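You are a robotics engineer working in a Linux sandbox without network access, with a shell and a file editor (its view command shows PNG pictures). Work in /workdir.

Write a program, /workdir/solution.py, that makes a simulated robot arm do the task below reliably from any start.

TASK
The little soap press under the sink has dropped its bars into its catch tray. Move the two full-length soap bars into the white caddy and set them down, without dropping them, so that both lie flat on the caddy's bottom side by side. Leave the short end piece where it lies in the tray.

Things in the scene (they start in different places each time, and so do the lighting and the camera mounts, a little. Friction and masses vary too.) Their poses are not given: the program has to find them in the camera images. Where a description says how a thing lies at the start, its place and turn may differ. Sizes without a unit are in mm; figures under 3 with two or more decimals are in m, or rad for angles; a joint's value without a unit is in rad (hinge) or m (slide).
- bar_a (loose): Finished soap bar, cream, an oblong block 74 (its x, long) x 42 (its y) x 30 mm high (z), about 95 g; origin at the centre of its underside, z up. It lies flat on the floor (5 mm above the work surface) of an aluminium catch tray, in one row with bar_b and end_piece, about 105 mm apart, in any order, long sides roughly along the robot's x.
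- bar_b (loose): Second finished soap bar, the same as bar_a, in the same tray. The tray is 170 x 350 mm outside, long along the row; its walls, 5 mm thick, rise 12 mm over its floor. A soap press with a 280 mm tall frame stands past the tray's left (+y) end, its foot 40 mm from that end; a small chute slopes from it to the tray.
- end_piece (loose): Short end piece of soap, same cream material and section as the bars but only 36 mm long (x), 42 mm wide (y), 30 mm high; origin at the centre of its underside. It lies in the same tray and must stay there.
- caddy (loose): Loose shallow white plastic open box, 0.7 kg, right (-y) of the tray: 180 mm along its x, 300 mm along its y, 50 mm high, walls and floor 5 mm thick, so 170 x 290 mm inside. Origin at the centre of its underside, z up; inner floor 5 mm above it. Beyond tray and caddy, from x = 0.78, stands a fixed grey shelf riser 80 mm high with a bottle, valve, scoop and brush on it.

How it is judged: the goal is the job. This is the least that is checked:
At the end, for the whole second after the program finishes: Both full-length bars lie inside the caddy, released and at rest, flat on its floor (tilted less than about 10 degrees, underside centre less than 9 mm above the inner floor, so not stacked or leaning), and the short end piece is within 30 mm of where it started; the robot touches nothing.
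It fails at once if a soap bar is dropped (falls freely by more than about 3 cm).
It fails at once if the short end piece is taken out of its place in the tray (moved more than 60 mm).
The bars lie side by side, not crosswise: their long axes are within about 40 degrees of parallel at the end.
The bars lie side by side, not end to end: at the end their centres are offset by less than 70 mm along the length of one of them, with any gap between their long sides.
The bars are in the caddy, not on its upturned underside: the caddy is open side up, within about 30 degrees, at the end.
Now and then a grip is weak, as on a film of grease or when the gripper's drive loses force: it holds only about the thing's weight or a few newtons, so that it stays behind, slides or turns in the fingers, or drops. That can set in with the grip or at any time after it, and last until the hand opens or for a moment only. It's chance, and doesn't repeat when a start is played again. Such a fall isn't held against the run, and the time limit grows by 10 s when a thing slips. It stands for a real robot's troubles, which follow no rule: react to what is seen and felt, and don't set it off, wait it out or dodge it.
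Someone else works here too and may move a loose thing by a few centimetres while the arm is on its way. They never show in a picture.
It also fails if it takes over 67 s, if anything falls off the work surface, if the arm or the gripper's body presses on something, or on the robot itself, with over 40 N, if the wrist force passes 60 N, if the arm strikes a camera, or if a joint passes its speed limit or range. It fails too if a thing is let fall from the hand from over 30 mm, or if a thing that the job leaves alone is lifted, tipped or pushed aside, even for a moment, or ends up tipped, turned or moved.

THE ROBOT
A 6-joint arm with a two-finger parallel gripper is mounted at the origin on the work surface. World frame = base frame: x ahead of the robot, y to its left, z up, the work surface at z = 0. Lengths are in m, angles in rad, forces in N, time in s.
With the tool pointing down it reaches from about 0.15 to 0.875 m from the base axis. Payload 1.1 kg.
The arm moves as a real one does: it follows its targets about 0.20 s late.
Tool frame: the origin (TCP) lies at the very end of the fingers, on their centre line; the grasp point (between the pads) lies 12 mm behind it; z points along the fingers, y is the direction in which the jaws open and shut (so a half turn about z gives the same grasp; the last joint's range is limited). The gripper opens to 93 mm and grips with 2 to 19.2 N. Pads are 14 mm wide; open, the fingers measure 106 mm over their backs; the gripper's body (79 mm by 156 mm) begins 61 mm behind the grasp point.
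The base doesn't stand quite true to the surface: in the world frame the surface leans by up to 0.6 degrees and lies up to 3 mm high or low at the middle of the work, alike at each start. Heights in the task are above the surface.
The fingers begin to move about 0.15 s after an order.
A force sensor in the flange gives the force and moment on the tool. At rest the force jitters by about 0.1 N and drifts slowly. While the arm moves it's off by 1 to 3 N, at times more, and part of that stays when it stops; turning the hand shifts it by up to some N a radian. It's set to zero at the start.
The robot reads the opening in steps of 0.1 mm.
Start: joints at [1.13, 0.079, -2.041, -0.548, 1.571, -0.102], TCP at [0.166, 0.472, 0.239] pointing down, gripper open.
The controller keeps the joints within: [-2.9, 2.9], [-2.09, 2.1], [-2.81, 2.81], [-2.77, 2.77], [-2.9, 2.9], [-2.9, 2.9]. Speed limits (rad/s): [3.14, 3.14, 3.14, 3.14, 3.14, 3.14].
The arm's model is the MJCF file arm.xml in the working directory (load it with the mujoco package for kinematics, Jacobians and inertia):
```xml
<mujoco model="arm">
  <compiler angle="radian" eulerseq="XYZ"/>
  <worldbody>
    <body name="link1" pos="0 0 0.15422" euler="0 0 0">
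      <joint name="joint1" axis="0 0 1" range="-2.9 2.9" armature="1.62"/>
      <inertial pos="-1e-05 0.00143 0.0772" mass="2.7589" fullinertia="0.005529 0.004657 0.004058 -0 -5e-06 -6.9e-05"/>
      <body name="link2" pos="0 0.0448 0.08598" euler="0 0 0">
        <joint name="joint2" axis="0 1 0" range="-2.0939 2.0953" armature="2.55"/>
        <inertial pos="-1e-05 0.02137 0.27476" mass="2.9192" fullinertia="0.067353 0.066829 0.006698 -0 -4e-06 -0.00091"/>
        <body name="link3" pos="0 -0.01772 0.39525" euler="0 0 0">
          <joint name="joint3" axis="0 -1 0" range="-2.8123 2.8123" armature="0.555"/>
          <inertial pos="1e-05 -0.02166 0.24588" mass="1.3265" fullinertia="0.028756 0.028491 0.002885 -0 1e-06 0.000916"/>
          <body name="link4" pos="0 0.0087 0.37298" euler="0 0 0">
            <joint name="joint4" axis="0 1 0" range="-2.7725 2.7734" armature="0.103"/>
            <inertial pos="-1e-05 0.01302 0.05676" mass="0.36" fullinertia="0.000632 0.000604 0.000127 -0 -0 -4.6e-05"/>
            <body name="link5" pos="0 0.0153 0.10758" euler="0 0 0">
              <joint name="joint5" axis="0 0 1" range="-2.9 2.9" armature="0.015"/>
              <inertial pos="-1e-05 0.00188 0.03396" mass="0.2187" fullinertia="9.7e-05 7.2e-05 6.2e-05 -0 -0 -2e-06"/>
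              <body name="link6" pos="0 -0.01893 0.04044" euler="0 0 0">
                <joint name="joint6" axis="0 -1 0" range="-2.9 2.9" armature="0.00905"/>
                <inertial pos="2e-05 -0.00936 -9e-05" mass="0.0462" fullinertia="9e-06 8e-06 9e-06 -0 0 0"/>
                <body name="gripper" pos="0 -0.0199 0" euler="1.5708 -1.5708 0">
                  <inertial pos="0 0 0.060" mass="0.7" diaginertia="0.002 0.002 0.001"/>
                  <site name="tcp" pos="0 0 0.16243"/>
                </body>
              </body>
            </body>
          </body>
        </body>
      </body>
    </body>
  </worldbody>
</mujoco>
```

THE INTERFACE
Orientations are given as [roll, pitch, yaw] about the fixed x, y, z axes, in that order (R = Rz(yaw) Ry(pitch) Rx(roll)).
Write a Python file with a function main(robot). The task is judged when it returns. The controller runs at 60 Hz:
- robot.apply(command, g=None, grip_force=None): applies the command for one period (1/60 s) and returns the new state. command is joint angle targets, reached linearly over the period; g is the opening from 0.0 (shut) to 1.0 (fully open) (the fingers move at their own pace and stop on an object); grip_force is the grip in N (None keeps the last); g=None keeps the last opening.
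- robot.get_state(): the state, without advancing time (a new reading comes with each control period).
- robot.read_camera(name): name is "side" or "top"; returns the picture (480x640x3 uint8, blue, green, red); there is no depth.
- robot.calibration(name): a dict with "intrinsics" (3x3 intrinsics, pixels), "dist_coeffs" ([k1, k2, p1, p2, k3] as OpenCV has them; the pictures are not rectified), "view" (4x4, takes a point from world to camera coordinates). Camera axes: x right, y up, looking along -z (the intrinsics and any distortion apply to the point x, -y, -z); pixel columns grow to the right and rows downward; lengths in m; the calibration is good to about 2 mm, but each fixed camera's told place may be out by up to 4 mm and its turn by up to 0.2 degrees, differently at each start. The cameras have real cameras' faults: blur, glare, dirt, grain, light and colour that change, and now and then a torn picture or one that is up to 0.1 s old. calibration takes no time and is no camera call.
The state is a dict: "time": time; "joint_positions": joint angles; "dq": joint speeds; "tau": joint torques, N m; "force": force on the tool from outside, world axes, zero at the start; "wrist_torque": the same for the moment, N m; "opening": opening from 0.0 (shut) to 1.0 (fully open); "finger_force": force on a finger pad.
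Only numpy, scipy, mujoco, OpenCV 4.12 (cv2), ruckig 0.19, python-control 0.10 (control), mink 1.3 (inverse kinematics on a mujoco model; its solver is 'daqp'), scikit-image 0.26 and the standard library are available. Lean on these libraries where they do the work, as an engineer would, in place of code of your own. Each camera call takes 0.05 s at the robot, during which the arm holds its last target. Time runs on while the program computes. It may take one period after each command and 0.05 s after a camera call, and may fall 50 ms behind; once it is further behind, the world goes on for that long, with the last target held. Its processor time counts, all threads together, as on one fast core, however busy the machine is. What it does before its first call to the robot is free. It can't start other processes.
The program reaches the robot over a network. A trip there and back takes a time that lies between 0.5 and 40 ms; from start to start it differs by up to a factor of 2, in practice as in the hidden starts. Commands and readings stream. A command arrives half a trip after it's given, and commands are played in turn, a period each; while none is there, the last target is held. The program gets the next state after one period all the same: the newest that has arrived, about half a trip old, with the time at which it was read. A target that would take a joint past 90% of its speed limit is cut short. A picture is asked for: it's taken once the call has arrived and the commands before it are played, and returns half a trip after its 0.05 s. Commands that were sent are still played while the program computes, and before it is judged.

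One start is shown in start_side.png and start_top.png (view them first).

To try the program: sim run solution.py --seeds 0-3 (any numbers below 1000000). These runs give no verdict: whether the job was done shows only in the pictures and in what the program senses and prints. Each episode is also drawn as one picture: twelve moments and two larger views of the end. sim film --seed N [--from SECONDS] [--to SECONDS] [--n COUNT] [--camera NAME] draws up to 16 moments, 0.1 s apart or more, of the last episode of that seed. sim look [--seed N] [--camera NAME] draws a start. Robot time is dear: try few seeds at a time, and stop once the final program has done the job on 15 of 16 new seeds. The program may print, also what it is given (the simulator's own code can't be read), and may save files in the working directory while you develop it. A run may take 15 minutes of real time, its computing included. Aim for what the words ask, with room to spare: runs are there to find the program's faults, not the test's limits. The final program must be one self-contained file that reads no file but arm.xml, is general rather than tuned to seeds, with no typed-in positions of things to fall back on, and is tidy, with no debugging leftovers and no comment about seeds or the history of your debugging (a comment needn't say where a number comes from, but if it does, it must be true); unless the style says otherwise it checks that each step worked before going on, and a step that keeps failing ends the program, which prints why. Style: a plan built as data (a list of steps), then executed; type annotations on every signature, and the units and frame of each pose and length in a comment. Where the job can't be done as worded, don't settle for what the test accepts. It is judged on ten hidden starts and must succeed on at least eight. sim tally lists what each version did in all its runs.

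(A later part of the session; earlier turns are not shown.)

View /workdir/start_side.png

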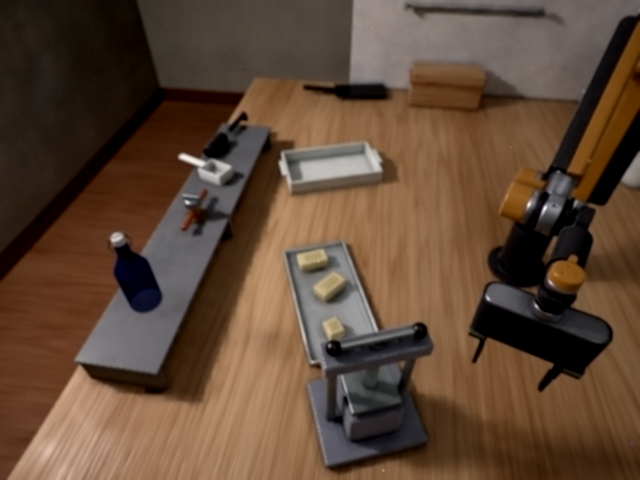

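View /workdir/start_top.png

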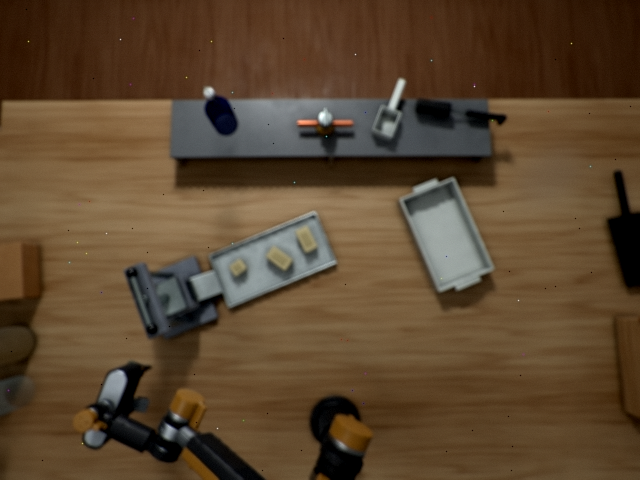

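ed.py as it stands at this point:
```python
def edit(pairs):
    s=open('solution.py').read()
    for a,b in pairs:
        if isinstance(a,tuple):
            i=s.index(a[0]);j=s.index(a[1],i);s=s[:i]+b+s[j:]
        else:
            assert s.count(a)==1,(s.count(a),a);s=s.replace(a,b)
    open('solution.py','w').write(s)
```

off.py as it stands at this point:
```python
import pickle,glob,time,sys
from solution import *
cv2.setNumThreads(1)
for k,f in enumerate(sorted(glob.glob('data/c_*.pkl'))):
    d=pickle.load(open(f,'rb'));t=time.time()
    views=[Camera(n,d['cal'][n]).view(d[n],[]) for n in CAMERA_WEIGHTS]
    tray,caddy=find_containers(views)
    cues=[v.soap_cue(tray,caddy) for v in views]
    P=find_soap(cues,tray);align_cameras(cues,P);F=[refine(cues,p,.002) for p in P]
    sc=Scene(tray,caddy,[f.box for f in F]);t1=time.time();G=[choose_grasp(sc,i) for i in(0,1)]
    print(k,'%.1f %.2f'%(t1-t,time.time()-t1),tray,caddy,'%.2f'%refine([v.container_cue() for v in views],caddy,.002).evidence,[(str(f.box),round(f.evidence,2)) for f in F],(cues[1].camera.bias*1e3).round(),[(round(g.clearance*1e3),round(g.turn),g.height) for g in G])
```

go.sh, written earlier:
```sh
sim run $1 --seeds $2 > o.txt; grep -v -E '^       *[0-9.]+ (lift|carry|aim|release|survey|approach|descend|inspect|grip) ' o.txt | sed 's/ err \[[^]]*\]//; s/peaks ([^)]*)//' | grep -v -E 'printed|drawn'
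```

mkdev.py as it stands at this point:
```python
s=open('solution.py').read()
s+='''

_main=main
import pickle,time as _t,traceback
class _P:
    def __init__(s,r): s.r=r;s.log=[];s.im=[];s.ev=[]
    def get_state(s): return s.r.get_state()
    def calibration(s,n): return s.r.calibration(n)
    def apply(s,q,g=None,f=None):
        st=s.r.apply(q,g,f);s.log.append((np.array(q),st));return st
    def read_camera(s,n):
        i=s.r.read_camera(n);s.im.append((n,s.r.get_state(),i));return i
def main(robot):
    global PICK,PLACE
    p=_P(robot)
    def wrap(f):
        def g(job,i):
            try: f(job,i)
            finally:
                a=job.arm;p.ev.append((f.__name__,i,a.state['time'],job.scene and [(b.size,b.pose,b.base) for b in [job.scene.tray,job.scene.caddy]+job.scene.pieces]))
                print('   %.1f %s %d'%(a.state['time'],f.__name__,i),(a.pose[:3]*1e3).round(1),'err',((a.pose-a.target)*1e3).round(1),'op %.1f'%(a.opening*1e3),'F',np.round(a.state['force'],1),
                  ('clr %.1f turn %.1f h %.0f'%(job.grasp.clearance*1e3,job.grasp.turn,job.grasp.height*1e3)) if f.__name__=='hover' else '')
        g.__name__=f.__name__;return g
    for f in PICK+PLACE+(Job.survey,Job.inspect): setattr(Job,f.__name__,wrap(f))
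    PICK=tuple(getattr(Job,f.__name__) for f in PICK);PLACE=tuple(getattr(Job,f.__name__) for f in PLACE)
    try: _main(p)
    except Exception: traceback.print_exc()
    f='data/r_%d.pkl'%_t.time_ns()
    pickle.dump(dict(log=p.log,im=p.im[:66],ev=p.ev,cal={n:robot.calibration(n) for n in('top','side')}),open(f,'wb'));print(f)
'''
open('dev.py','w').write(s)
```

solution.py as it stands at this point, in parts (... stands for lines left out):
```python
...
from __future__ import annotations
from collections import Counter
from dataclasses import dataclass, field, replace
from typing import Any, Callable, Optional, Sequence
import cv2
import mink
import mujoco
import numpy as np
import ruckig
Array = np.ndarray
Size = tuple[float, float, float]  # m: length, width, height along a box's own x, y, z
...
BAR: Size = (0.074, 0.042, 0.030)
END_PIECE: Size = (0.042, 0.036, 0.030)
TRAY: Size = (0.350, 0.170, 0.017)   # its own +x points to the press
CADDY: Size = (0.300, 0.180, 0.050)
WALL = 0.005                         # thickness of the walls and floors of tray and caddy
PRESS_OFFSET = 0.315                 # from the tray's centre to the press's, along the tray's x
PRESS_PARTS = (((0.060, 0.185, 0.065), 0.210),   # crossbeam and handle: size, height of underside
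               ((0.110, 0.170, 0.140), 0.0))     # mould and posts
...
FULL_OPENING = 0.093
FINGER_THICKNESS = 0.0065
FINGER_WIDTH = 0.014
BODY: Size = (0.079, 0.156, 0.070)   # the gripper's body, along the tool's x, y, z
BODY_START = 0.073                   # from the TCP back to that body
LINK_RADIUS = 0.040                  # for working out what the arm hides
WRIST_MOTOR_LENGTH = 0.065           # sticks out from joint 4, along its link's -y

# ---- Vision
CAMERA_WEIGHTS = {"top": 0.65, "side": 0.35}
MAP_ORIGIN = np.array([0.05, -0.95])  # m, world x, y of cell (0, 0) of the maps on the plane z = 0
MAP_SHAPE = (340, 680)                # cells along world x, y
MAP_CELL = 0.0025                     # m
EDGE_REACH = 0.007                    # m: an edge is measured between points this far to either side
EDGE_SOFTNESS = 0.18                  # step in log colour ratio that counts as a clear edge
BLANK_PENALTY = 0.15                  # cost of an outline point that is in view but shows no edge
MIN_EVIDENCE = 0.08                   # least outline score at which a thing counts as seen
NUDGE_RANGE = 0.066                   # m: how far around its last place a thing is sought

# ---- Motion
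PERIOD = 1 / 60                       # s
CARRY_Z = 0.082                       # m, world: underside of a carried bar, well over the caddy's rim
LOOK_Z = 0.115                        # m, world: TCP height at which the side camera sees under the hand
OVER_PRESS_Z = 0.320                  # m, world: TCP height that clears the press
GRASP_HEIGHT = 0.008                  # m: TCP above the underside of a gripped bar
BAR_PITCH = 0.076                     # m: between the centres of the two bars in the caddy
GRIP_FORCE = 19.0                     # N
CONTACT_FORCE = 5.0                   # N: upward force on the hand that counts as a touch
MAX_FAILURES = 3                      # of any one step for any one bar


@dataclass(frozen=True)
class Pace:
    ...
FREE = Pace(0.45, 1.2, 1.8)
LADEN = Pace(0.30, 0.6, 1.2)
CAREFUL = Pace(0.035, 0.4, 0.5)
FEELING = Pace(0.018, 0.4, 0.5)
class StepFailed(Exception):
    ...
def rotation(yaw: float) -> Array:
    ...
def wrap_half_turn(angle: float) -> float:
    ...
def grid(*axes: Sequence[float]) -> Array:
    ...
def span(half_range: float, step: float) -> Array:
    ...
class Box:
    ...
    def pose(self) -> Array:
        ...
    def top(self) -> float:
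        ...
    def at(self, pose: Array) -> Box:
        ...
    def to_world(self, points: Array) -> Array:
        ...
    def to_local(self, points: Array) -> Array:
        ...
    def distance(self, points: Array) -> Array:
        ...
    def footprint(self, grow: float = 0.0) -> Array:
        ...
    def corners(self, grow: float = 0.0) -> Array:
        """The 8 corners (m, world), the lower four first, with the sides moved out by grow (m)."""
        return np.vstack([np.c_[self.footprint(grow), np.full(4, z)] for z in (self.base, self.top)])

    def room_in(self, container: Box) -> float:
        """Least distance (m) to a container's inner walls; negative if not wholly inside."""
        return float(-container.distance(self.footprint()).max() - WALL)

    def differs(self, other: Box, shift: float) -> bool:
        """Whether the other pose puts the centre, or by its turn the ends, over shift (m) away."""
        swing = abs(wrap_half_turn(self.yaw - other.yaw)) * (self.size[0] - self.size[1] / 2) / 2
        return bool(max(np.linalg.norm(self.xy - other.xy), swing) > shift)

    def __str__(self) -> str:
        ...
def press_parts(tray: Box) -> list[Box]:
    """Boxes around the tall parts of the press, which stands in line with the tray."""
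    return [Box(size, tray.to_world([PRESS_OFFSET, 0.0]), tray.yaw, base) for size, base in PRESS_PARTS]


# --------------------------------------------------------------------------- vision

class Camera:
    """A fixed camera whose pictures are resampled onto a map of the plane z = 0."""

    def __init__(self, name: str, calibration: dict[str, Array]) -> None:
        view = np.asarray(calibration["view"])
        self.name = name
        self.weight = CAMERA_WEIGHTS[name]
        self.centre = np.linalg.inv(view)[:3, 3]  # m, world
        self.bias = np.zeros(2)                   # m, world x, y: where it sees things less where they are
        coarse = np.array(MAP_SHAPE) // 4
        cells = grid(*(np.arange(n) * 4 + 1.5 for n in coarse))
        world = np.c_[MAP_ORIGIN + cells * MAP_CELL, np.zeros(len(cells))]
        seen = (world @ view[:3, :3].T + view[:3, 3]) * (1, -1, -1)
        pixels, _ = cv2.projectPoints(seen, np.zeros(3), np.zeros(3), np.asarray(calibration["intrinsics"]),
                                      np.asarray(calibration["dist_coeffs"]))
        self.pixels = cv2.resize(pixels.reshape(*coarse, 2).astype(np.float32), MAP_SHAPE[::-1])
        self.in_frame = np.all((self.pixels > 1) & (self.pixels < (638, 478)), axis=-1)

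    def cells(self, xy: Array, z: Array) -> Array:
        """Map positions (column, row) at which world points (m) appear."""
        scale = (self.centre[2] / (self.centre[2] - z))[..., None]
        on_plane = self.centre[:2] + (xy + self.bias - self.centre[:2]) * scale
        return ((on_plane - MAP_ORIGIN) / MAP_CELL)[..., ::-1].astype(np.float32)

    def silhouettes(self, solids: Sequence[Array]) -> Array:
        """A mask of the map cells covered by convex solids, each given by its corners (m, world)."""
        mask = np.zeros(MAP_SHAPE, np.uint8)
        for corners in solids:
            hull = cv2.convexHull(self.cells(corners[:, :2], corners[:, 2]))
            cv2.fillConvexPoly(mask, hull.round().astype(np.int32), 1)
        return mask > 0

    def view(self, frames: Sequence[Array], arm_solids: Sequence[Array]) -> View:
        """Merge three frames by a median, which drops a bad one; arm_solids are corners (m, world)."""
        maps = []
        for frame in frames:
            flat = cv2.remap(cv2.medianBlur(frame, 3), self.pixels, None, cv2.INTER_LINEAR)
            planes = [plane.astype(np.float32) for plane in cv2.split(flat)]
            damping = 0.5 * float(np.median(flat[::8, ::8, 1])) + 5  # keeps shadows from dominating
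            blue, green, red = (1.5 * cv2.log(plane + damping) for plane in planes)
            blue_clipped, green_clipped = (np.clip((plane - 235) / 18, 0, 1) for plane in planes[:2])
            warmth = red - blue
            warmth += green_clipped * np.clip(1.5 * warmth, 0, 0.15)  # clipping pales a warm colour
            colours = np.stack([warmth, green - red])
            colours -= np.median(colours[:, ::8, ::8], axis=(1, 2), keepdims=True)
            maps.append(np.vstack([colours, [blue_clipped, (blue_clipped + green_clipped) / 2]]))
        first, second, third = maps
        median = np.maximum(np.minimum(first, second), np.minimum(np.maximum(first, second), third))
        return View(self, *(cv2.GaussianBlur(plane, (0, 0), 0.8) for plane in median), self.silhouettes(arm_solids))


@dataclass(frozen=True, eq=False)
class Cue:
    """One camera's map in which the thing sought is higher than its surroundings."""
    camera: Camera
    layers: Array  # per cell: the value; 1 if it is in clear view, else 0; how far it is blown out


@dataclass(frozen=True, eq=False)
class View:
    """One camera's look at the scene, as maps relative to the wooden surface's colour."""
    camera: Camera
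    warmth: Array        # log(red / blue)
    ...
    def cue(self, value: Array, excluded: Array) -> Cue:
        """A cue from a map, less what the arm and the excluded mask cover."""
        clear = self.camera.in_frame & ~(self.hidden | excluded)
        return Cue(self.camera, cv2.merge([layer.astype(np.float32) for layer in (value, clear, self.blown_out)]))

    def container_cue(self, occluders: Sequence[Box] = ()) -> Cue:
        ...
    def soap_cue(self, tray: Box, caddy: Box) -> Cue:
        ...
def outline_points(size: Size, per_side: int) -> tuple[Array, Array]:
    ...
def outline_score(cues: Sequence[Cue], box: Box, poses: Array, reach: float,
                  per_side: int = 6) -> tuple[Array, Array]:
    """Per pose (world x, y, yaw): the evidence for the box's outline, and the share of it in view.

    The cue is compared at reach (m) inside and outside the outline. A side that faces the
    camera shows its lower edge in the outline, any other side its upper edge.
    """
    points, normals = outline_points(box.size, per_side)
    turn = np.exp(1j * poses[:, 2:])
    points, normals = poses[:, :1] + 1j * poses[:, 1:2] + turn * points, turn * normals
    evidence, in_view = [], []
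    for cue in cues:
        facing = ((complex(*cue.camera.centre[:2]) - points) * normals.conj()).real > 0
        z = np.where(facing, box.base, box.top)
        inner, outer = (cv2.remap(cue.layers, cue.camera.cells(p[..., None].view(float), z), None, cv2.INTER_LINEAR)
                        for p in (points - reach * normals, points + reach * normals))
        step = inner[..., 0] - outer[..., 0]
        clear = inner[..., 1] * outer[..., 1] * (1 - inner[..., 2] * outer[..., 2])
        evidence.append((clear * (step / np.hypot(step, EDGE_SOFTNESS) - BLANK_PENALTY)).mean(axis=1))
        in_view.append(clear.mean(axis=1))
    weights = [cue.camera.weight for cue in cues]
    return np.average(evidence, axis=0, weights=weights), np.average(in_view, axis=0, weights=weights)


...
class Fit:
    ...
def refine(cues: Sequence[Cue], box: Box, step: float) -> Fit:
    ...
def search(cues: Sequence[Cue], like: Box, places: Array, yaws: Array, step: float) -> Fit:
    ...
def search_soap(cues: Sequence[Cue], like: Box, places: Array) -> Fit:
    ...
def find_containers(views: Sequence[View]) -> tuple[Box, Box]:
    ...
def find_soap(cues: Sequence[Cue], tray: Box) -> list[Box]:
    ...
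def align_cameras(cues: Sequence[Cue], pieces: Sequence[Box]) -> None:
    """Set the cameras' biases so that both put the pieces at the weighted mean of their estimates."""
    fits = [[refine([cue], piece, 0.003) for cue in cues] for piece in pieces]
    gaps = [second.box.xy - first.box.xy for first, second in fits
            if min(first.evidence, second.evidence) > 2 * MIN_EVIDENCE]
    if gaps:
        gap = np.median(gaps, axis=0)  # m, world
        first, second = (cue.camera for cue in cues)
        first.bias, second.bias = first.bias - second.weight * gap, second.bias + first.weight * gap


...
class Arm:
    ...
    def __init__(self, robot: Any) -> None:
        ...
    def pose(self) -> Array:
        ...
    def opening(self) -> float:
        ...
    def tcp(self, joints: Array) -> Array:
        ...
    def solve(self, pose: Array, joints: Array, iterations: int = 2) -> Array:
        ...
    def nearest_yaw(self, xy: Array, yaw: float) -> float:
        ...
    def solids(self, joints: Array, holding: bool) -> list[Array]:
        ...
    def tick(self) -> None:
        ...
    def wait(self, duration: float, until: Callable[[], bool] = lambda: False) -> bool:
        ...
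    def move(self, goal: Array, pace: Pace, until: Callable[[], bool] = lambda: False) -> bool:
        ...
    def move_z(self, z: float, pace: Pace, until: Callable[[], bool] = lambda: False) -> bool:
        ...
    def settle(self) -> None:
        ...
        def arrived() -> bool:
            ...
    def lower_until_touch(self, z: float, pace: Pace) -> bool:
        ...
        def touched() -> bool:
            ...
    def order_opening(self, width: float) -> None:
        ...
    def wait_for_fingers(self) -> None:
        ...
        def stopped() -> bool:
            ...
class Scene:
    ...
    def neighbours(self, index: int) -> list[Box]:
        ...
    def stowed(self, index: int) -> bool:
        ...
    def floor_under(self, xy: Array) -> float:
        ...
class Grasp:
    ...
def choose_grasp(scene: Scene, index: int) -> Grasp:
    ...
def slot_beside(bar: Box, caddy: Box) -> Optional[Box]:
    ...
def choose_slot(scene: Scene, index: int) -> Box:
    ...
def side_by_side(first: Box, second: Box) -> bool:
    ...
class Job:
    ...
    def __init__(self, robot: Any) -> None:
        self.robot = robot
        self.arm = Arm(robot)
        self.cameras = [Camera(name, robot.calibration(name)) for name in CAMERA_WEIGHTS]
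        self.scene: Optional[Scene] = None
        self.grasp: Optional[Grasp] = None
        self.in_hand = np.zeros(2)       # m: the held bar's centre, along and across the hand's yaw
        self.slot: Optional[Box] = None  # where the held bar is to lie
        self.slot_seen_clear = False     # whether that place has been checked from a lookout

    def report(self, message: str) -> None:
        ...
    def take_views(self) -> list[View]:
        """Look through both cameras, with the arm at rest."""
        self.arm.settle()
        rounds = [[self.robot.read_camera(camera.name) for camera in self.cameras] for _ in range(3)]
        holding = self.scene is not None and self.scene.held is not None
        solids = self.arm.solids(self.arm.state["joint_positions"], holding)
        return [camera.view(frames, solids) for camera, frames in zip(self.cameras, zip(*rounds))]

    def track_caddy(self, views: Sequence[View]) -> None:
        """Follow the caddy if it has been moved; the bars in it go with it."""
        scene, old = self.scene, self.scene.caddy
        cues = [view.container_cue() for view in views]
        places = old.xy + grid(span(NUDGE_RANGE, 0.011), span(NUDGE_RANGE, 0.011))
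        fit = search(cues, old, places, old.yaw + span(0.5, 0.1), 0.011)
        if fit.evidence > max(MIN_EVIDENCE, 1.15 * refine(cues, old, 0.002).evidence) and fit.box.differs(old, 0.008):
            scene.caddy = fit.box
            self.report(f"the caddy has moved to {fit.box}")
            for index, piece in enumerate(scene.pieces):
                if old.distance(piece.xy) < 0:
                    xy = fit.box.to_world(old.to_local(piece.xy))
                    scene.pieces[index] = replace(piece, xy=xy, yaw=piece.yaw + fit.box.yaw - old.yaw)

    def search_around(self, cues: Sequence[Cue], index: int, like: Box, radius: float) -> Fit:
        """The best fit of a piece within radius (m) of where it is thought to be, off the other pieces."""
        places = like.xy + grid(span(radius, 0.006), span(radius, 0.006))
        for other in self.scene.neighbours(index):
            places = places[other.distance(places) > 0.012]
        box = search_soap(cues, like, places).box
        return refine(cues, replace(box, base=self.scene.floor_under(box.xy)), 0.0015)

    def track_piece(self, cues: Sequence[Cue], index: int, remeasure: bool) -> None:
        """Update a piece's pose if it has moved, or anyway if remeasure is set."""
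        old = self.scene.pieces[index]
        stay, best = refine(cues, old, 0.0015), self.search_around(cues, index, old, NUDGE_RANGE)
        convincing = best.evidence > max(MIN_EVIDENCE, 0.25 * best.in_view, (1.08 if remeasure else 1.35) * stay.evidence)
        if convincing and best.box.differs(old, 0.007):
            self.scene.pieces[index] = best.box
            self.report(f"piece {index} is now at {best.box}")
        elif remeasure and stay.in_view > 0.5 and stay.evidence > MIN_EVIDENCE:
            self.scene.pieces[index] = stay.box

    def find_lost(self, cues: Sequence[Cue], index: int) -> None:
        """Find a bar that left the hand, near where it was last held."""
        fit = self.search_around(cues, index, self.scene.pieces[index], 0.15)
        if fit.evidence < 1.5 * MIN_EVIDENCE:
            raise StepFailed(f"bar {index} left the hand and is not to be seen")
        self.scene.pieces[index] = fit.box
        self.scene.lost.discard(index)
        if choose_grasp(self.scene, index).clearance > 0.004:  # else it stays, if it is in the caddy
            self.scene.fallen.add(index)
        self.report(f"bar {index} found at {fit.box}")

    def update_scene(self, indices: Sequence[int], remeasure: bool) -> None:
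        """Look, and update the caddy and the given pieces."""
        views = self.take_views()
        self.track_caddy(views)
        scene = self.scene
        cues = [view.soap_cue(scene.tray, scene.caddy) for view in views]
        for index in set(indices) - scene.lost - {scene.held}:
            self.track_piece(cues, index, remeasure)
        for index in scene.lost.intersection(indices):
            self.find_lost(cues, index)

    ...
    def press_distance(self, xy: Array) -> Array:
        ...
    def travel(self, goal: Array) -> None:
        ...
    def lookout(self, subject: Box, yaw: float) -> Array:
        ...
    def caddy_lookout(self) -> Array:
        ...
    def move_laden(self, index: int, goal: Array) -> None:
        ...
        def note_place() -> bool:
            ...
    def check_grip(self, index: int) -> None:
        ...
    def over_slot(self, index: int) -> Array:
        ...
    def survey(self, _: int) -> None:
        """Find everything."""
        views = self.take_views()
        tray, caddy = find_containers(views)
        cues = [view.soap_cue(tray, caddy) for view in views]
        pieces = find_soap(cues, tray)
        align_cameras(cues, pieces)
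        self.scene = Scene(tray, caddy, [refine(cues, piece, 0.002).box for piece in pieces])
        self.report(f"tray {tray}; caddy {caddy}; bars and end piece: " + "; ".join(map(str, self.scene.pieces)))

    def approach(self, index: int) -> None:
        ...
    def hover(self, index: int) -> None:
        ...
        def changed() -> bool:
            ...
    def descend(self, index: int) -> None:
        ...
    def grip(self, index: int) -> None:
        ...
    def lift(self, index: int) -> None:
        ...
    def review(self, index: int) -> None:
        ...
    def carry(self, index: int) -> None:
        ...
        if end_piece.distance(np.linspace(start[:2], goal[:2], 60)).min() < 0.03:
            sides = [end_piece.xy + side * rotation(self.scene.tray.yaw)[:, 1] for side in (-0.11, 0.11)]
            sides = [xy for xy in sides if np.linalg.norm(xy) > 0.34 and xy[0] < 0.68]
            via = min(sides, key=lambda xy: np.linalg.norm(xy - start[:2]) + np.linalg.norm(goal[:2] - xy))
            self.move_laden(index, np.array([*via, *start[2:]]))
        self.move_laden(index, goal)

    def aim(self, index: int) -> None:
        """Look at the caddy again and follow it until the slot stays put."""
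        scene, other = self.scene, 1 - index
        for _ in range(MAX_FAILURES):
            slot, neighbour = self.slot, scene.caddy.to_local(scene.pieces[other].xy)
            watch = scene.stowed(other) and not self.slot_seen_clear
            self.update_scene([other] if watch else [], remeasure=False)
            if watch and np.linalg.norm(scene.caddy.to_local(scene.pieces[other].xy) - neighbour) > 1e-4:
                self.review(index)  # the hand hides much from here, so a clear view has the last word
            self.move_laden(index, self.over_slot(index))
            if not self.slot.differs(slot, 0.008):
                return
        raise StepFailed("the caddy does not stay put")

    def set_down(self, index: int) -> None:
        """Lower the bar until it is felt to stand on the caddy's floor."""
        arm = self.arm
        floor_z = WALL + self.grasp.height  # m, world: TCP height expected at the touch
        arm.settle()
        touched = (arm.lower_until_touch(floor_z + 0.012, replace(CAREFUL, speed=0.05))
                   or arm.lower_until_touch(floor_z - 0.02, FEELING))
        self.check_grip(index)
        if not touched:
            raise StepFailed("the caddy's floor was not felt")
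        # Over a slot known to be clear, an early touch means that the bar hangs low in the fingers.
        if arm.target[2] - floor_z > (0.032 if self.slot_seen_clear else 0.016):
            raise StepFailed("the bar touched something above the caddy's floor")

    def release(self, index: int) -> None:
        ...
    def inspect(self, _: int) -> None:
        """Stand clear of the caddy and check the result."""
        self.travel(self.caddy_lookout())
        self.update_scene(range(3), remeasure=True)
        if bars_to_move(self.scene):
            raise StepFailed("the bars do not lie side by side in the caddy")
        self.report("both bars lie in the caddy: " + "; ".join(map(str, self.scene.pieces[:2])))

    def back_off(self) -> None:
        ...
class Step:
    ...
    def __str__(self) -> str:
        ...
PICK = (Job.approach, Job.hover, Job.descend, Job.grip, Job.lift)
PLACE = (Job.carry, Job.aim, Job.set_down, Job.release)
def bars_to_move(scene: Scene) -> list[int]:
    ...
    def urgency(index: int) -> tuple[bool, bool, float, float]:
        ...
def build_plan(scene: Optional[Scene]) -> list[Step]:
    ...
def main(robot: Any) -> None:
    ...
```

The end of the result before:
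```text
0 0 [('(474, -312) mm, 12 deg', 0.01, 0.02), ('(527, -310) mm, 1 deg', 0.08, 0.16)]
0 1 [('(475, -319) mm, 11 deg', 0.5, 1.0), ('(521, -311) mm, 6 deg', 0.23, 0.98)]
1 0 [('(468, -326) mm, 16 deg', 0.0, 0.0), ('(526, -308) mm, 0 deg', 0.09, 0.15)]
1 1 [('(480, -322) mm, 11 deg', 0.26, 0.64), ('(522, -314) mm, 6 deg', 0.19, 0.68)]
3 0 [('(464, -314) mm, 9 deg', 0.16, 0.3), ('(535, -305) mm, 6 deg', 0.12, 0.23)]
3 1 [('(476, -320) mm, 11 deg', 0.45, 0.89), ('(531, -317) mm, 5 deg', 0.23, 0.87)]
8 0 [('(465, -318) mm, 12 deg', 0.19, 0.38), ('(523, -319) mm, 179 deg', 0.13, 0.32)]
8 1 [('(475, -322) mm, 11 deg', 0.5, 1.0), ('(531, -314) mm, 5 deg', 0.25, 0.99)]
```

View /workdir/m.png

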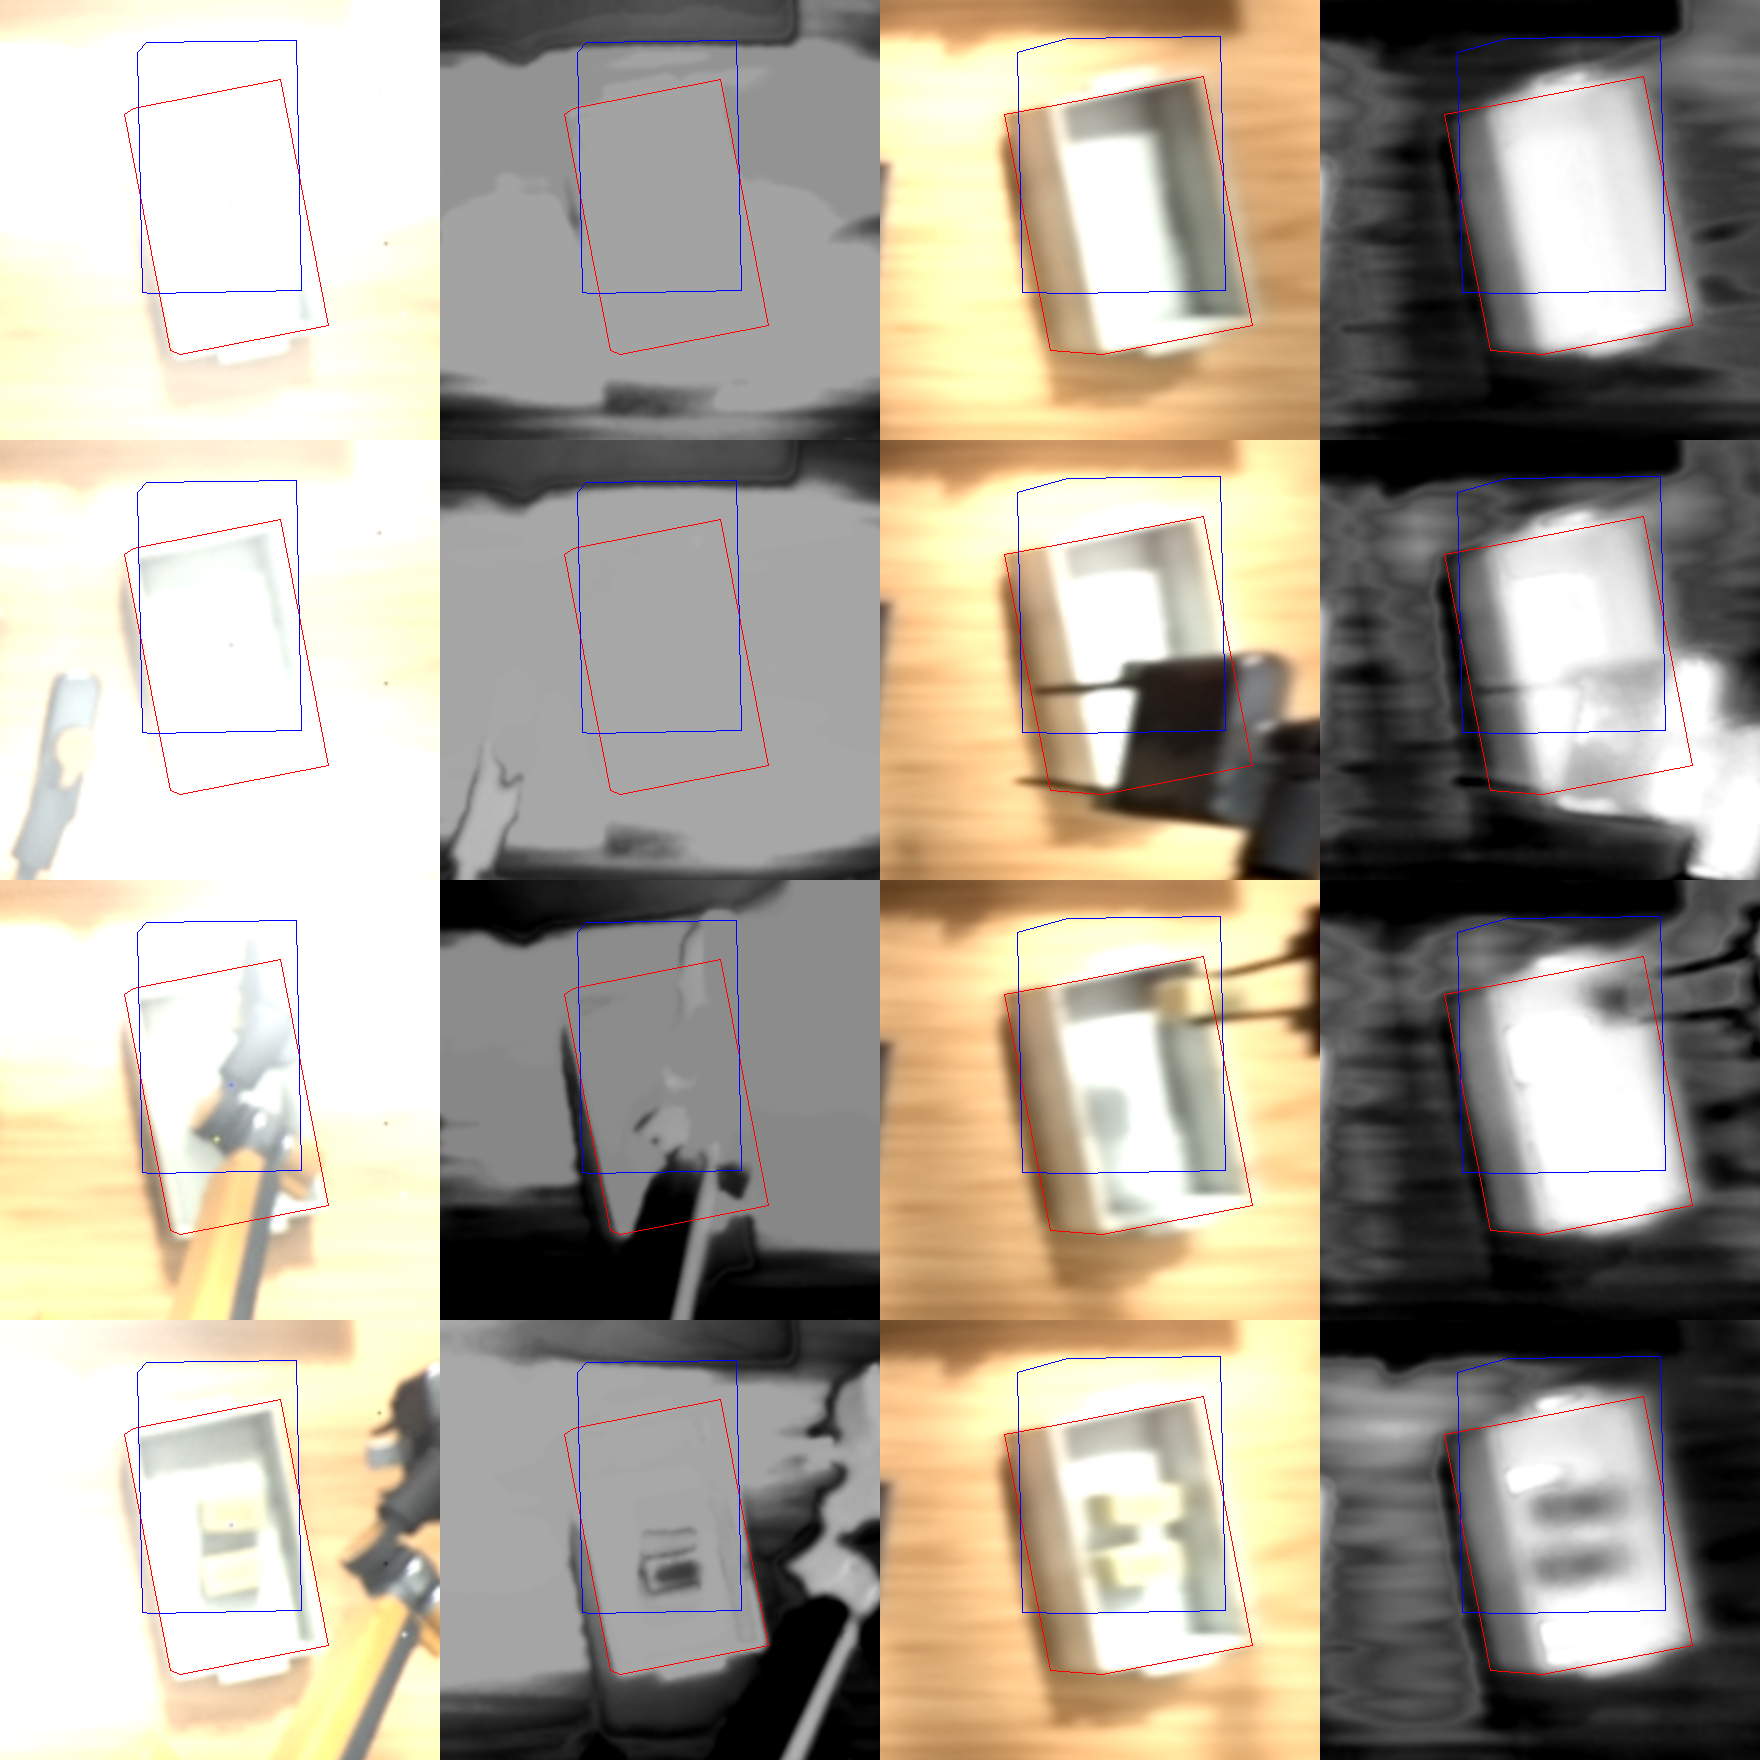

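```bash
cd /workdir; python - <<'E'
from ed import edit
edit([
("""    camera: Camera
    layers: Array  #""","""    camera: Camera
    weight: float  # the camera's, less if much of its picture is blown out
    layers: Array  #"""),
("""        return Cue(self.camera, cv2.merge(""","""        weight = self.camera.weight * (1 - 0.9 * float(self.blown_out[WORK_AREA].mean()))
        return Cue(self.camera, weight, cv2.merge("""),
("cv2.merge([layer.astype(np.float32) for layer in (value, clear, self.blown_out)]))","cv2.merge(layers))"),
("        weight = self.camera.weight * (1","        layers = [layer.astype(np.float32) for layer in (value, clear, self.blown_out)]\n        weight = self.camera.weight * (1"),
("[cue.camera.weight for cue in cues]","[cue.weight for cue in cues]"),
("MAP_CELL = 0.0025                     # m\n","MAP_CELL = 0.0025                     # m\nWORK_AREA = np.s_[100:270, 180:580]   # the cells within the arm's reach and short of the shelf riser\n"),
("""        first, second = (cue.camera for cue in cues)
        first.bias, second.bias = first.bias - second.weight * gap, second.bias + first.weight * gap
""","""        share = cues[1].weight / (cues[0].weight + cues[1].weight)
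        cues[0].camera.bias -= share * gap
        cues[1].camera.bias += (1 - share) * gap
"""),
("NUDGE_RANGE = 0.066                   # m: how far around its last place a thing is sought",
 "CLEAR_EVIDENCE = 0.30                 # least outline score that overrules where the hand set a bar down\nMIN_GAIN = 0.05                       # by how much a new place must outscore the old for a thing to have moved\nNUDGE_RANGE = 0.055                   # m: how far around its last place a thing is sought"),
("BAR_PITCH = 0.076 ","BAR_PITCH = 0.082 "),
("    def differs(self",'''    def overlaps(self, other: Box) -> bool:
        """Whether the footprints overlap by more than a measuring error."""
        points = self.to_world(grid(span(0.5, 0.25), span(0.5, 0.25)) * self.size[:2])
        return bool(other.distance(points).min() < -0.005)

    def differs(self'''),
(("    def track_caddy(","    def search_around("),'''    def track_caddy(self, views: Sequence[View]) -> None:
        """Follow the caddy if it has been moved."""
        old = self.scene.caddy
        cues = [view.container_cue() for view in views]
        places = old.xy + grid(span(NUDGE_RANGE, 0.011), span(NUDGE_RANGE, 0.011))
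        stay, best = refine(cues, old, 0.001), search(cues, old, places, old.yaw + span(0.3, 0.075), 0.011)
        if best.evidence > max(MIN_EVIDENCE, stay.evidence + MIN_GAIN) and best.box.differs(old, 0.01):
            self.scene.caddy = best.box
            self.report(f"the caddy is now at {best.box}")

    def move_with_caddy(self, cues: Sequence[Cue], index: int, old_caddy: Box) -> None:
        """Take a bar along with the caddy, unless it is seen to have stayed where it was."""
        bar, caddy = self.scene.pieces[index], self.scene.caddy
        carried = replace(bar, xy=caddy.to_world(old_caddy.to_local(bar.xy)), yaw=bar.yaw + caddy.yaw - old_caddy.yaw)
        if refine(cues, bar, 0.001).evidence < refine(cues, carried, 0.001).evidence + MIN_GAIN:
            self.scene.pieces[index] = carried

'''),
(("    def track_piece(","    def find_lost("),'''    def track_piece(self, cues: Sequence[Cue], index: int, remeasure: bool) -> None:
        """Update a piece's pose if it has moved, or anyway if remeasure is set."""
        scene, old = self.scene, self.scene.pieces[index]
        stay, best = refine(cues, old, 0.0015), self.search_around(cues, index, old, NUDGE_RANGE)
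        needed = CLEAR_EVIDENCE if scene.stowed(index) else MIN_EVIDENCE
        if (best.evidence > max(needed, 0.25 * best.in_view, stay.evidence + MIN_GAIN) and best.box.differs(old, 0.007)
                and not any(best.box.overlaps(other) for other in scene.neighbours(index))):
            scene.pieces[index] = best.box
            self.report(f"piece {index} is now at {best.box}")
        elif remeasure and stay.in_view > 0.5 and stay.evidence > needed:
            scene.pieces[index] = stay.box
        if remeasure:
            self.evidence[index] = max(stay.evidence, best.evidence if scene.pieces[index] is best.box else -1.0)

'''),
("""        views = self.take_views()
        self.track_caddy(views)
        scene = self.scene
        cues = [view.soap_cue(scene.tray, scene.caddy) for view in views]
""","""        scene, old_caddy = self.scene, self.scene.caddy
        views = self.take_views()
        self.track_caddy(views)
        cues = [view.soap_cue(scene.tray, scene.caddy) for view in views]
        for index in {0, 1} - scene.lost - {scene.held}:
            if scene.caddy is not old_caddy and old_caddy.distance(scene.pieces[index].xy) < 0:
                self.move_with_caddy(cues, index, old_caddy)
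"""),
("""        self.slot_seen_clear = False     #""","""        self.evidence = [0.0, 0.0, 0.0]  # per piece: its outline score at the last clear look
        self.slot_seen_clear = False     #"""),
("""        self.report("both bars lie in the caddy: " + "; ".join(map(str, self.scene.pieces[:2])))
""","""        seen = min(self.evidence[:2]) > MIN_EVIDENCE
        self.report(("both bars are seen in the caddy: " if seen else "both bars were set down but are not to be seen: ")
                    + "; ".join(map(str, self.scene.pieces[:2])) + f"; end piece {self.scene.pieces[2]}")
"""),
("0.032 if self.slot_seen_clear","0.026 if self.slot_seen_clear"),
(("    def aim(self","    def set_down("),'''    def aim(self, index: int) -> None:
        """Look at the caddy again and follow it until the slot stays put."""
        scene, other = self.scene, 1 - index
        for _ in range(MAX_FAILURES):
            slot, neighbour = self.slot, scene.pieces[other]
            self.update_scene([other] if scene.stowed(other) and not self.slot_seen_clear else [], remeasure=False)
            if scene.pieces[other] is not neighbour:
                self.review(index)  # the hand hides much from here, so a clear view has the last word
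            self.move_laden(index, self.over_slot(index))
            if not self.slot.differs(slot, 0.008):
                return
        raise StepFailed("the caddy does not stay put")

'''),
])
E
cat > rp.py <<'E'
import pickle,sys
import solution
from solution import *
for f in sys.argv[1:]:
    d=pickle.load(open(f,'rb'));print(f)
    class R:
        def get_state(s): return d['im'][0][1]
        def calibration(s,n): return d['cal'][n]
        def read_camera(s,n): return s.q.pop(0)[2]
    r=R();job=Job(r);job.arm.settle=lambda:None
    for k in range(len(d['im'])//6):
        r.q=d['im'][6*k:6*k+6];st=job.arm.state=r.q[0][1]
        if k==0: job.survey(0);continue
        i=next(i for i,e in enumerate(d['ev']) if e[2]>=st['time']-.3);name,bar=d['ev'][i][:2]
        if d['ev'][i-1][0] in('release','carry'):
            s,p,b=d['ev'][i-1][3][2+d['ev'][i-1][1]];job.scene.pieces[d['ev'][i-1][1]]=Box(s,p[:2],p[2],b)
        job.scene.held=bar if name=='aim' else None
        q=list(r.q);views=job.take_views();r.q=q;cues=[v.container_cue() for v in views];old=job.scene.caddy
        b=search(cues,old,old.xy+grid(span(.055,.011),span(.055,.011)),old.yaw+span(.3,.075),.011)
        print('  ',k,name,bar,'caddy stay %.2f best %.2f'%(refine(cues,old,.001).evidence,b.evidence),b.box,end=' ')
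        job.update_scene(range(3),name in('approach','inspect'));print(np.round(job.evidence,2))
E
python rp.py data/s5.pkl data/s9.pkl data/s11.pkl data/s18.pkl;  OMP_NUM_THREADS=1 python off.py | sed -n '6p;10p;12p;19p;26p'
```

```text
data/s5.pkl
  0.1 s  tray (515, 207) mm, 99 deg; caddy (502, -316) mm, 155 deg; bars and end piece: (521, 98) mm, 179 deg; (504, 189) mm, 169 deg; (497, 312) mm, 100 deg
   1 approach 0 caddy stay 0.52 best 0.52 (501, -317) mm, 155 deg [0.6  0.63 0.54]
   2 hover 0 caddy stay 0.48 best 0.48 (502, -315) mm, 155 deg [0.6  0.63 0.54]
   3 approach 0 caddy stay 0.50 best 0.50 (503, -316) mm, 155 deg [0.64 0.64 0.56]
   4 approach 0 caddy stay 0.51 best 0.51 (501, -316) mm, 154 deg [0.62 0.63 0.54]
   5 hover 0 caddy stay 0.48 best 0.48 (502, -315) mm, 155 deg [0.62 0.63 0.54]
   6 aim 0 caddy stay 0.31 best 0.31 (504, -318) mm, 155 deg [0.62 0.63 0.54]
   7 approach 1 caddy stay 0.55 best 0.55 (501, -315) mm, 155 deg [0.34 0.62 0.54]
   8 hover 1 caddy stay 0.47 best 0.47 (501, -315) mm, 154 deg [0.34 0.62 0.54]
   9 aim 1 caddy stay 0.38 best 0.38 (502, -317) mm, 155 deg [0.34 0.62 0.54]
   10 inspect -1 caddy stay 0.51 best 0.51 (501, -317) mm, 155 deg [0.36 0.46 0.55]
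data/s9.pkl
  0.1 s  tray (455, 114) mm, 74 deg; caddy (547, -233) mm, 4 deg; bars and end piece: (435, 23) mm, 2 deg; (470, 115) mm, 112 deg; (471, 224) mm, 84 deg
   1 approach 0 caddy stay 0.58 best 0.58 (546, -233) mm, 4 deg [0.38 0.45 0.44]
   2 hover 0 caddy stay 0.46 best 0.46 (546, -233) mm, 4 deg [0.38 0.45 0.44]
   3 aim 0 caddy stay 0.30 best 0.40 (525, -241) mm, 4 deg  11.4 s  the caddy is now at (525, -241) mm, 4 deg
[0.38 0.45 0.44]
   4 approach 1 caddy stay 0.44 best 0.43 (526, -243) mm, 5 deg [0.11 0.5  0.44]
   5 hover 1 caddy stay 0.39 best 0.39 (528, -246) mm, 5 deg [0.11 0.5  0.44]
   6 aim 1 caddy stay 0.47 best 0.47 (528, -242) mm, 5 deg [0.11 0.5  0.44]
   7 inspect -1 caddy stay 0.55 best 0.55 (527, -241) mm, 4 deg [0.25 0.27 0.44]
data/s11.pkl
  0.1 s  tray (476, 146) mm, 80 deg; caddy (475, -318) mm, 11 deg; bars and end piece: (488, 217) mm, 179 deg; (460, 54) mm, 83 deg; (493, 141) mm, 87 deg
   1 approach 1 caddy stay 0.15 best 0.15 (475, -319) mm, 11 deg [0.3  0.31 0.27]
   2 hover 1 caddy stay 0.06 best 0.08 (530, -279) mm, 1 deg [0.3  0.31 0.27]
   3 aim 1 caddy stay 0.30 best 0.31 (469, -320) mm, 11 deg [0.3  0.31 0.27]
   4 aim 1 caddy stay 0.29 best 0.29 (472, -319) mm, 11 deg [0.3  0.31 0.27]
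   5 approach 0 caddy stay 0.32 best 0.32 (474, -323) mm, 11 deg [0.32 0.21 0.33]
   6 hover 0 caddy stay 0.29 best 0.29 (471, -322) mm, 11 deg [0.32 0.21 0.33]
   7 aim 0 caddy stay 0.30 best 0.30 (472, -322) mm, 11 deg [0.32 0.21 0.33]
   8 inspect -1 caddy stay 0.38 best 0.38 (470, -321) mm, 11 deg [0.18 0.19 0.35]
data/s18.pkl
  0.1 s  tray (517, 275) mm, 101 deg; caddy (477, -314) mm, 146 deg; bars and end piece: (509, 350) mm, 20 deg; (515, 171) mm, 85 deg; (514, 269) mm, 72 deg
   1 approach 1 caddy stay 0.56 best 0.56 (477, -313) mm, 146 deg [0.43 0.38 0.4 ]
   2 hover 1 caddy stay 0.43 best 0.43 (478, -313) mm, 146 deg [0.43 0.38 0.4 ]
   3 aim 1 caddy stay 0.07 best 0.35 (509, -296) mm, 146 deg  11.9 s  the caddy is now at (509, -296) mm, 146 deg
[0.43 0.38 0.4 ]
   4 aim 1 caddy stay 0.33 best 0.33 (507, -295) mm, 146 deg [0.43 0.38 0.4 ]
   5 approach 0 caddy stay 0.43 best 0.43 (510, -296) mm, 147 deg [0.36 0.13 0.34]
   6 hover 0 caddy stay 0.48 best 0.48 (509, -297) mm, 146 deg [0.36 0.13 0.34]
   7 aim 0 caddy stay 0.35 best 0.35 (509, -298) mm, 146 deg [0.36 0.13 0.34]
   8 inspect -1 caddy stay 0.48 best 0.48 (509, -296) mm, 146 deg [0.08 0.18 0.36]
   9 approach 0 caddy stay 0.49 best 0.49 (510, -297) mm, 146 deg [0.09 0.21 0.41]
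   10 hover 0 caddy stay 0.37 best 0.37 (508, -296) mm, 146 deg [0.09 0.21 0.41]
5 0.7 0.09 (515, 207) mm, 99 deg (502, -316) mm, 155 deg 0.55 [('(521, 98) mm, 179 deg', 0.62), ('(504, 189) mm, 168 deg', 0.63), ('(497, 312) mm, 100 deg', 0.55)] [ 0. -3.] [(15, 0, 0.008), (17, 0, 0.008)]
9 0.8 0.10 (456, 117) mm, 74 deg (547, -233) mm, 4 deg 0.60 [('(431, 19) mm, 168 deg', 0.42), ('(469, 114) mm, 112 deg', 0.47), ('(471, 222) mm, 86 deg', 0.49)] [-1.  0.] [(17, 0, 0.008), (17, 0, 0.008)]
11 0.8 0.09 (475, 146) mm, 81 deg (475, -319) mm, 11 deg 0.26 [('(489, 217) mm, 0 deg', 0.57), ('(458, 57) mm, 76 deg', 0.4), ('(494, 141) mm, 90 deg', 0.59)] [ 4. -4.] [(13, 0, 0.008), (17, 0, 0.008)]
18 0.8 0.09 (517, 275) mm, 101 deg (477, -314) mm, 146 deg 0.57 [('(509, 350) mm, 20 deg', 0.44), ('(515, 171) mm, 85 deg', 0.4), ('(514, 269) mm, 72 deg', 0.42)] [2. 1.] [(17, 0, 0.008), (14, 0, 0.008)]
25 0.9 0.10 (539, 364) mm, 126 deg (431, -199) mm, 54 deg 0.67 [('(600, 288) mm, 51 deg', 0.6), ('(497, 441) mm, 37 deg', 0.57), ('(547, 368) mm, 138 deg', 0.55)] [ 4. -0.] [(17, 0, 0.008), (17, 0, 0.008)]
```

```bash
cd /workdir; python mkdev.py; cat > mkrec.py <<'E'
import sys
s=open('dev.py').read()
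s=s.replace("_main=main\n",'''_main=main
MODE=%r
_carry=Job.carry
def carry(job,i):
    if getattr(job,'done',0) or (MODE=='second' and not job.scene.stowed(1-i)): return _carry(job,i)
    job.done=1;sc=job.scene;a=job.arm
    if MODE in('table','second'): xy,yaw=sc.tray.to_world([-.2,.16 if sc.tray.xy[0]>.5 else -.16]),.9
    if MODE=='rim': xy,yaw=sc.tray.to_world([-.18,.04]),sc.tray.yaw+.5
    if MODE=='wall': xy,yaw=sc.caddy.to_world([.06,.044]),sc.caddy.yaw+.15
    job.move_laden(i,np.array([*xy,a.target[2],a.nearest_yaw(xy,yaw)]));a.settle()
    a.lower_until_touch(.035,replace(CAREFUL,speed=.06)) or a.lower_until_touch(-.01,FEELING)
    a.order_opening(.056);a.wait_for_fingers();a.move_z(.09,LADEN);a.order_opening(0);a.wait_for_fingers()
    print('put at',xy,np.degrees(yaw)%%180)
    sc.pieces[i]=sc.pieces[i].at(np.array([xy[0]+.03,xy[1]+.04,0]));job.check_grip(i)
Job.carry=carry
PLACE=(carry,)+PLACE[1:]
'''%sys.argv[1])
open('rec.py','w').write(s)
E
python mkrec.py table; bash go.sh rec.py 6,9; python mkrec.py rim; bash go.sh rec.py 8;  python mkrec.py wall; bash go.sh rec.py 7
```

```text
seed 6: ran (73.18 s, 2.68 s of it while the program computed)
  : {'wrist_N': 30.35, 'joint_speed': 0.59}
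      0.0 s  tray (525, 183) mm, 83 deg; caddy (553, -205) mm, 158 deg; bars and end piece: (537, 165) mm, 179 deg; (547, 278) mm, 26 deg; (526, 75) mm, 71 deg
       4.4 hover 0 [536.5 165.4 115.1] op 76.0 F [ 2.5 -4.4 -0. ] clr 17.0 turn 0.0 h 8
      8.6 s  lift bar 0 failed: the bar slipped out of the hand
     11.0 s  bar 0 found at (537, 164) mm, 0 deg
       14.1 hover 0 [536.2 164.1 115.3] op 76.0 F [ 2.4 -5.   0.1] clr 17.0 turn 0.0 h 8
    put at [0.34187867 0.00330898] 51.56620156177409
     25.7 s  carry bar 0 failed: the bar slipped out of the hand
     28.3 s  bar 0 found at (344, 1) mm, 51 deg
       32.4 hover 0 [344.3   0.4 115. ] op 76.0 F [ 0.9 -1.3  0.7] clr 17.0 turn 0.0 h 8
     36.5 s  lift bar 0 failed: the bar slipped out of the hand
     39.0 s  bar 0 found at (346, -0) mm, 48 deg
       42.2 hover 0 [346.2  -1.2 114.9] op 76.0 F [ 0.8 -0.7  0.1] clr 17.0 turn 0.0 h 8
       52.4 set_down 0 [ 593.1 -221.6   13. ] op 41.9 F [-2.9  1.1  9.4] 
       57.3 hover 1 [546.8 277.6 115.3] op 76.0 F [ 2.4 -1.8 -0.7] clr 17.0 turn 0.0 h 8
       68.5 set_down 1 [ 520.8 -190.9   15.8] op 41.9 F [-3.8  2.5 13. ] 
     71.1 s  both bars are seen in the caddy: (594, -221) mm, 69 deg; (520, -190) mm, 67 deg; end piece (526, 76) mm, 74 deg
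    data/r_1799219812727962709.pkl
seed 9: ran (53.34 s, 1.98 s of it while the program computed)
  : {'wrist_N': 23.71, 'joint_speed': 0.7}; upsets: ['caddy was moved 22 mm at 9.9 s']
      0.0 s  tray (455, 114) mm, 74 deg; caddy (547, -233) mm, 4 deg; bars and end piece: (435, 23) mm, 2 deg; (470, 115) mm, 112 deg; (471, 224) mm, 84 deg
       4.5 hover 0 [432.   23.7 114.9] op 76.0 F [-3.9 -2.2 -0.6] clr 17.0 turn 0.0 h 8
    put at [ 0.5522943  -0.12343902] 51.56620156177409
     13.6 s  carry bar 0 failed: the bar slipped out of the hand
     16.2 s  the caddy is now at (528, -243) mm, 3 deg
     16.2 s  bar 0 found at (566, -126) mm, 60 deg
       20.5 hover 1 [468.6 112.3 115.2] op 76.0 F [-6.8 -1.3 -0.1] clr 17.0 turn 0.0 h 8
       30.5 set_down 1 [ 489.3 -247.2   14.9] op 42.3 F [-10.3   2.3  13.2] 
       35.1 hover 0 [ 571.1 -116.5  115. ] op 60.0 F [-7.   1.8 -0.7] clr 8.5 turn 0.0 h 8
     37.2 s  descend bar 0 failed: a finger landed on something
       41.5 hover 0 [ 573.  -116.5  114.7] op 60.0 F [-6.7  2.5 -0.7] clr 8.4 turn 0.0 h 8
     43.6 s  descend bar 0 failed: a finger landed on something
       47.8 hover 0 [ 577.4 -116.6  114.7] op 60.0 F [-6.6  2.1 -0.8] clr 8.2 turn 0.0 h 8
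     50.7 s  descend bar 0 failed: a finger landed on something
     51.9 s  giving up: descend bar 0 failed 3 times
    data/r_1799219783406739630.pkl
2 run
seed 8: ran (54.88 s, 1.82 s of it while the program computed)
  : {'wrist_N': 17.4, 'joint_speed': 0.68}; upsets: ['caddy was moved 16 mm at 20.7 s']
      0.0 s  tray (419, 226) mm, 98 deg; caddy (468, -274) mm, 101 deg; bars and end piece: (413, 292) mm, 4 deg; (422, 203) mm, 4 deg; (445, 121) mm, 93 deg
       6.0 hover 1 [421.3 203.9 115. ] op 76.0 F [-2.9  6.3  0.1] clr 16.0 turn 0.0 h 8
    put at [0.40556255 0.04210414] 127.03338618465963
     16.6 s  carry bar 1 failed: the bar slipped out of the hand
     19.3 s  bar 1 found at (412, 15) mm, 121 deg
     21.5 s  the caddy is now at (477, -260) mm, 101 deg
       23.4 hover 1 [415.2   5.8 115.1] op 76.0 F [ 2.5 12.3 -0.4] clr 17.0 turn 0.0 h 8
       33.7 set_down 1 [ 492.  -299.8   10.1] op 41.9 F [-4.6  6.4  8.2] 
       38.9 hover 0 [413.5 290.2 115.3] op 76.0 F [-2.6  6.6  0.4] clr 17.0 turn 0.0 h 8
       50.2 set_down 0 [ 476.5 -224.2   15.5] op 41.9 F [-5.3  8.3 13.9] 
     52.9 s  both bars are seen in the caddy: (476, -227) mm, 5 deg; (478, -306) mm, 12 deg; end piece (445, 122) mm, 94 deg
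    data/r_1799219922718369097.pkl
1 run
seed 7: ran (77.8 s, 2.88 s of it while the program computed)
  : {'wrist_N': 14.45, 'joint_speed': 0.69}
      0.0 s  tray (432, 235) mm, 62 deg; caddy (597, -145) mm, 116 deg; bars and end piece: (490, 320) mm, 163 deg; (444, 236) mm, 108 deg; (380, 149) mm, 66 deg
       4.5 hover 1 [443.2 236.9 114.9] op 76.0 F [-1.5  1.5  0.4] clr 17.0 turn 0.0 h 8
      8.8 s  lift bar 1 failed: the bar slipped out of the hand
     11.2 s  bar 1 found at (443, 236) mm, 111 deg
       14.4 hover 1 [442.5 236.6 115.2] op 76.0 F [-1.6  1.  -0. ] clr 17.0 turn 0.0 h 8
    put at [ 0.53119511 -0.11003383] 124.1496034253414
     26.2 s  carry bar 1 failed: the bar slipped out of the hand
     29.6 s  bar 1 found at (530, -110) mm, 127 deg
       34.3 hover 1 [ 530.1 -110.4  115.3] op 93.0 F [-6.2 -1.3 -0.5] clr 9.5 turn 1.6 h 8
     38.8 s  lift bar 1 failed: the bar slipped out of the hand
     41.9 s  bar 1 found at (529, -109) mm, 127 deg
       46.2 hover 1 [ 528.9 -108.9  115. ] op 93.0 F [-0.1 -1.8 -0. ] clr 9.5 turn 1.6 h 8
       56.8 set_down 1 [ 617.2 -183.5   13.3] op 73.8 F [-4.2  2.  10.5] 
       62.6 hover 0 [490.2 318.3 115.3] op 76.0 F [-0.7 -4.6 -0.5] clr 17.0 turn 0.0 h 8
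       73.0 set_down 0 [ 585.8 -107.4   14.9] op 41.9 F [-2.1 -1.4 10.4] 
     75.7 s  both bars are seen in the caddy: (585, -107) mm, 23 deg; (618, -182) mm, 21 deg; end piece (380, 149) mm, 66 deg
    data/r_1799220076248224551.pkl
1 run
```

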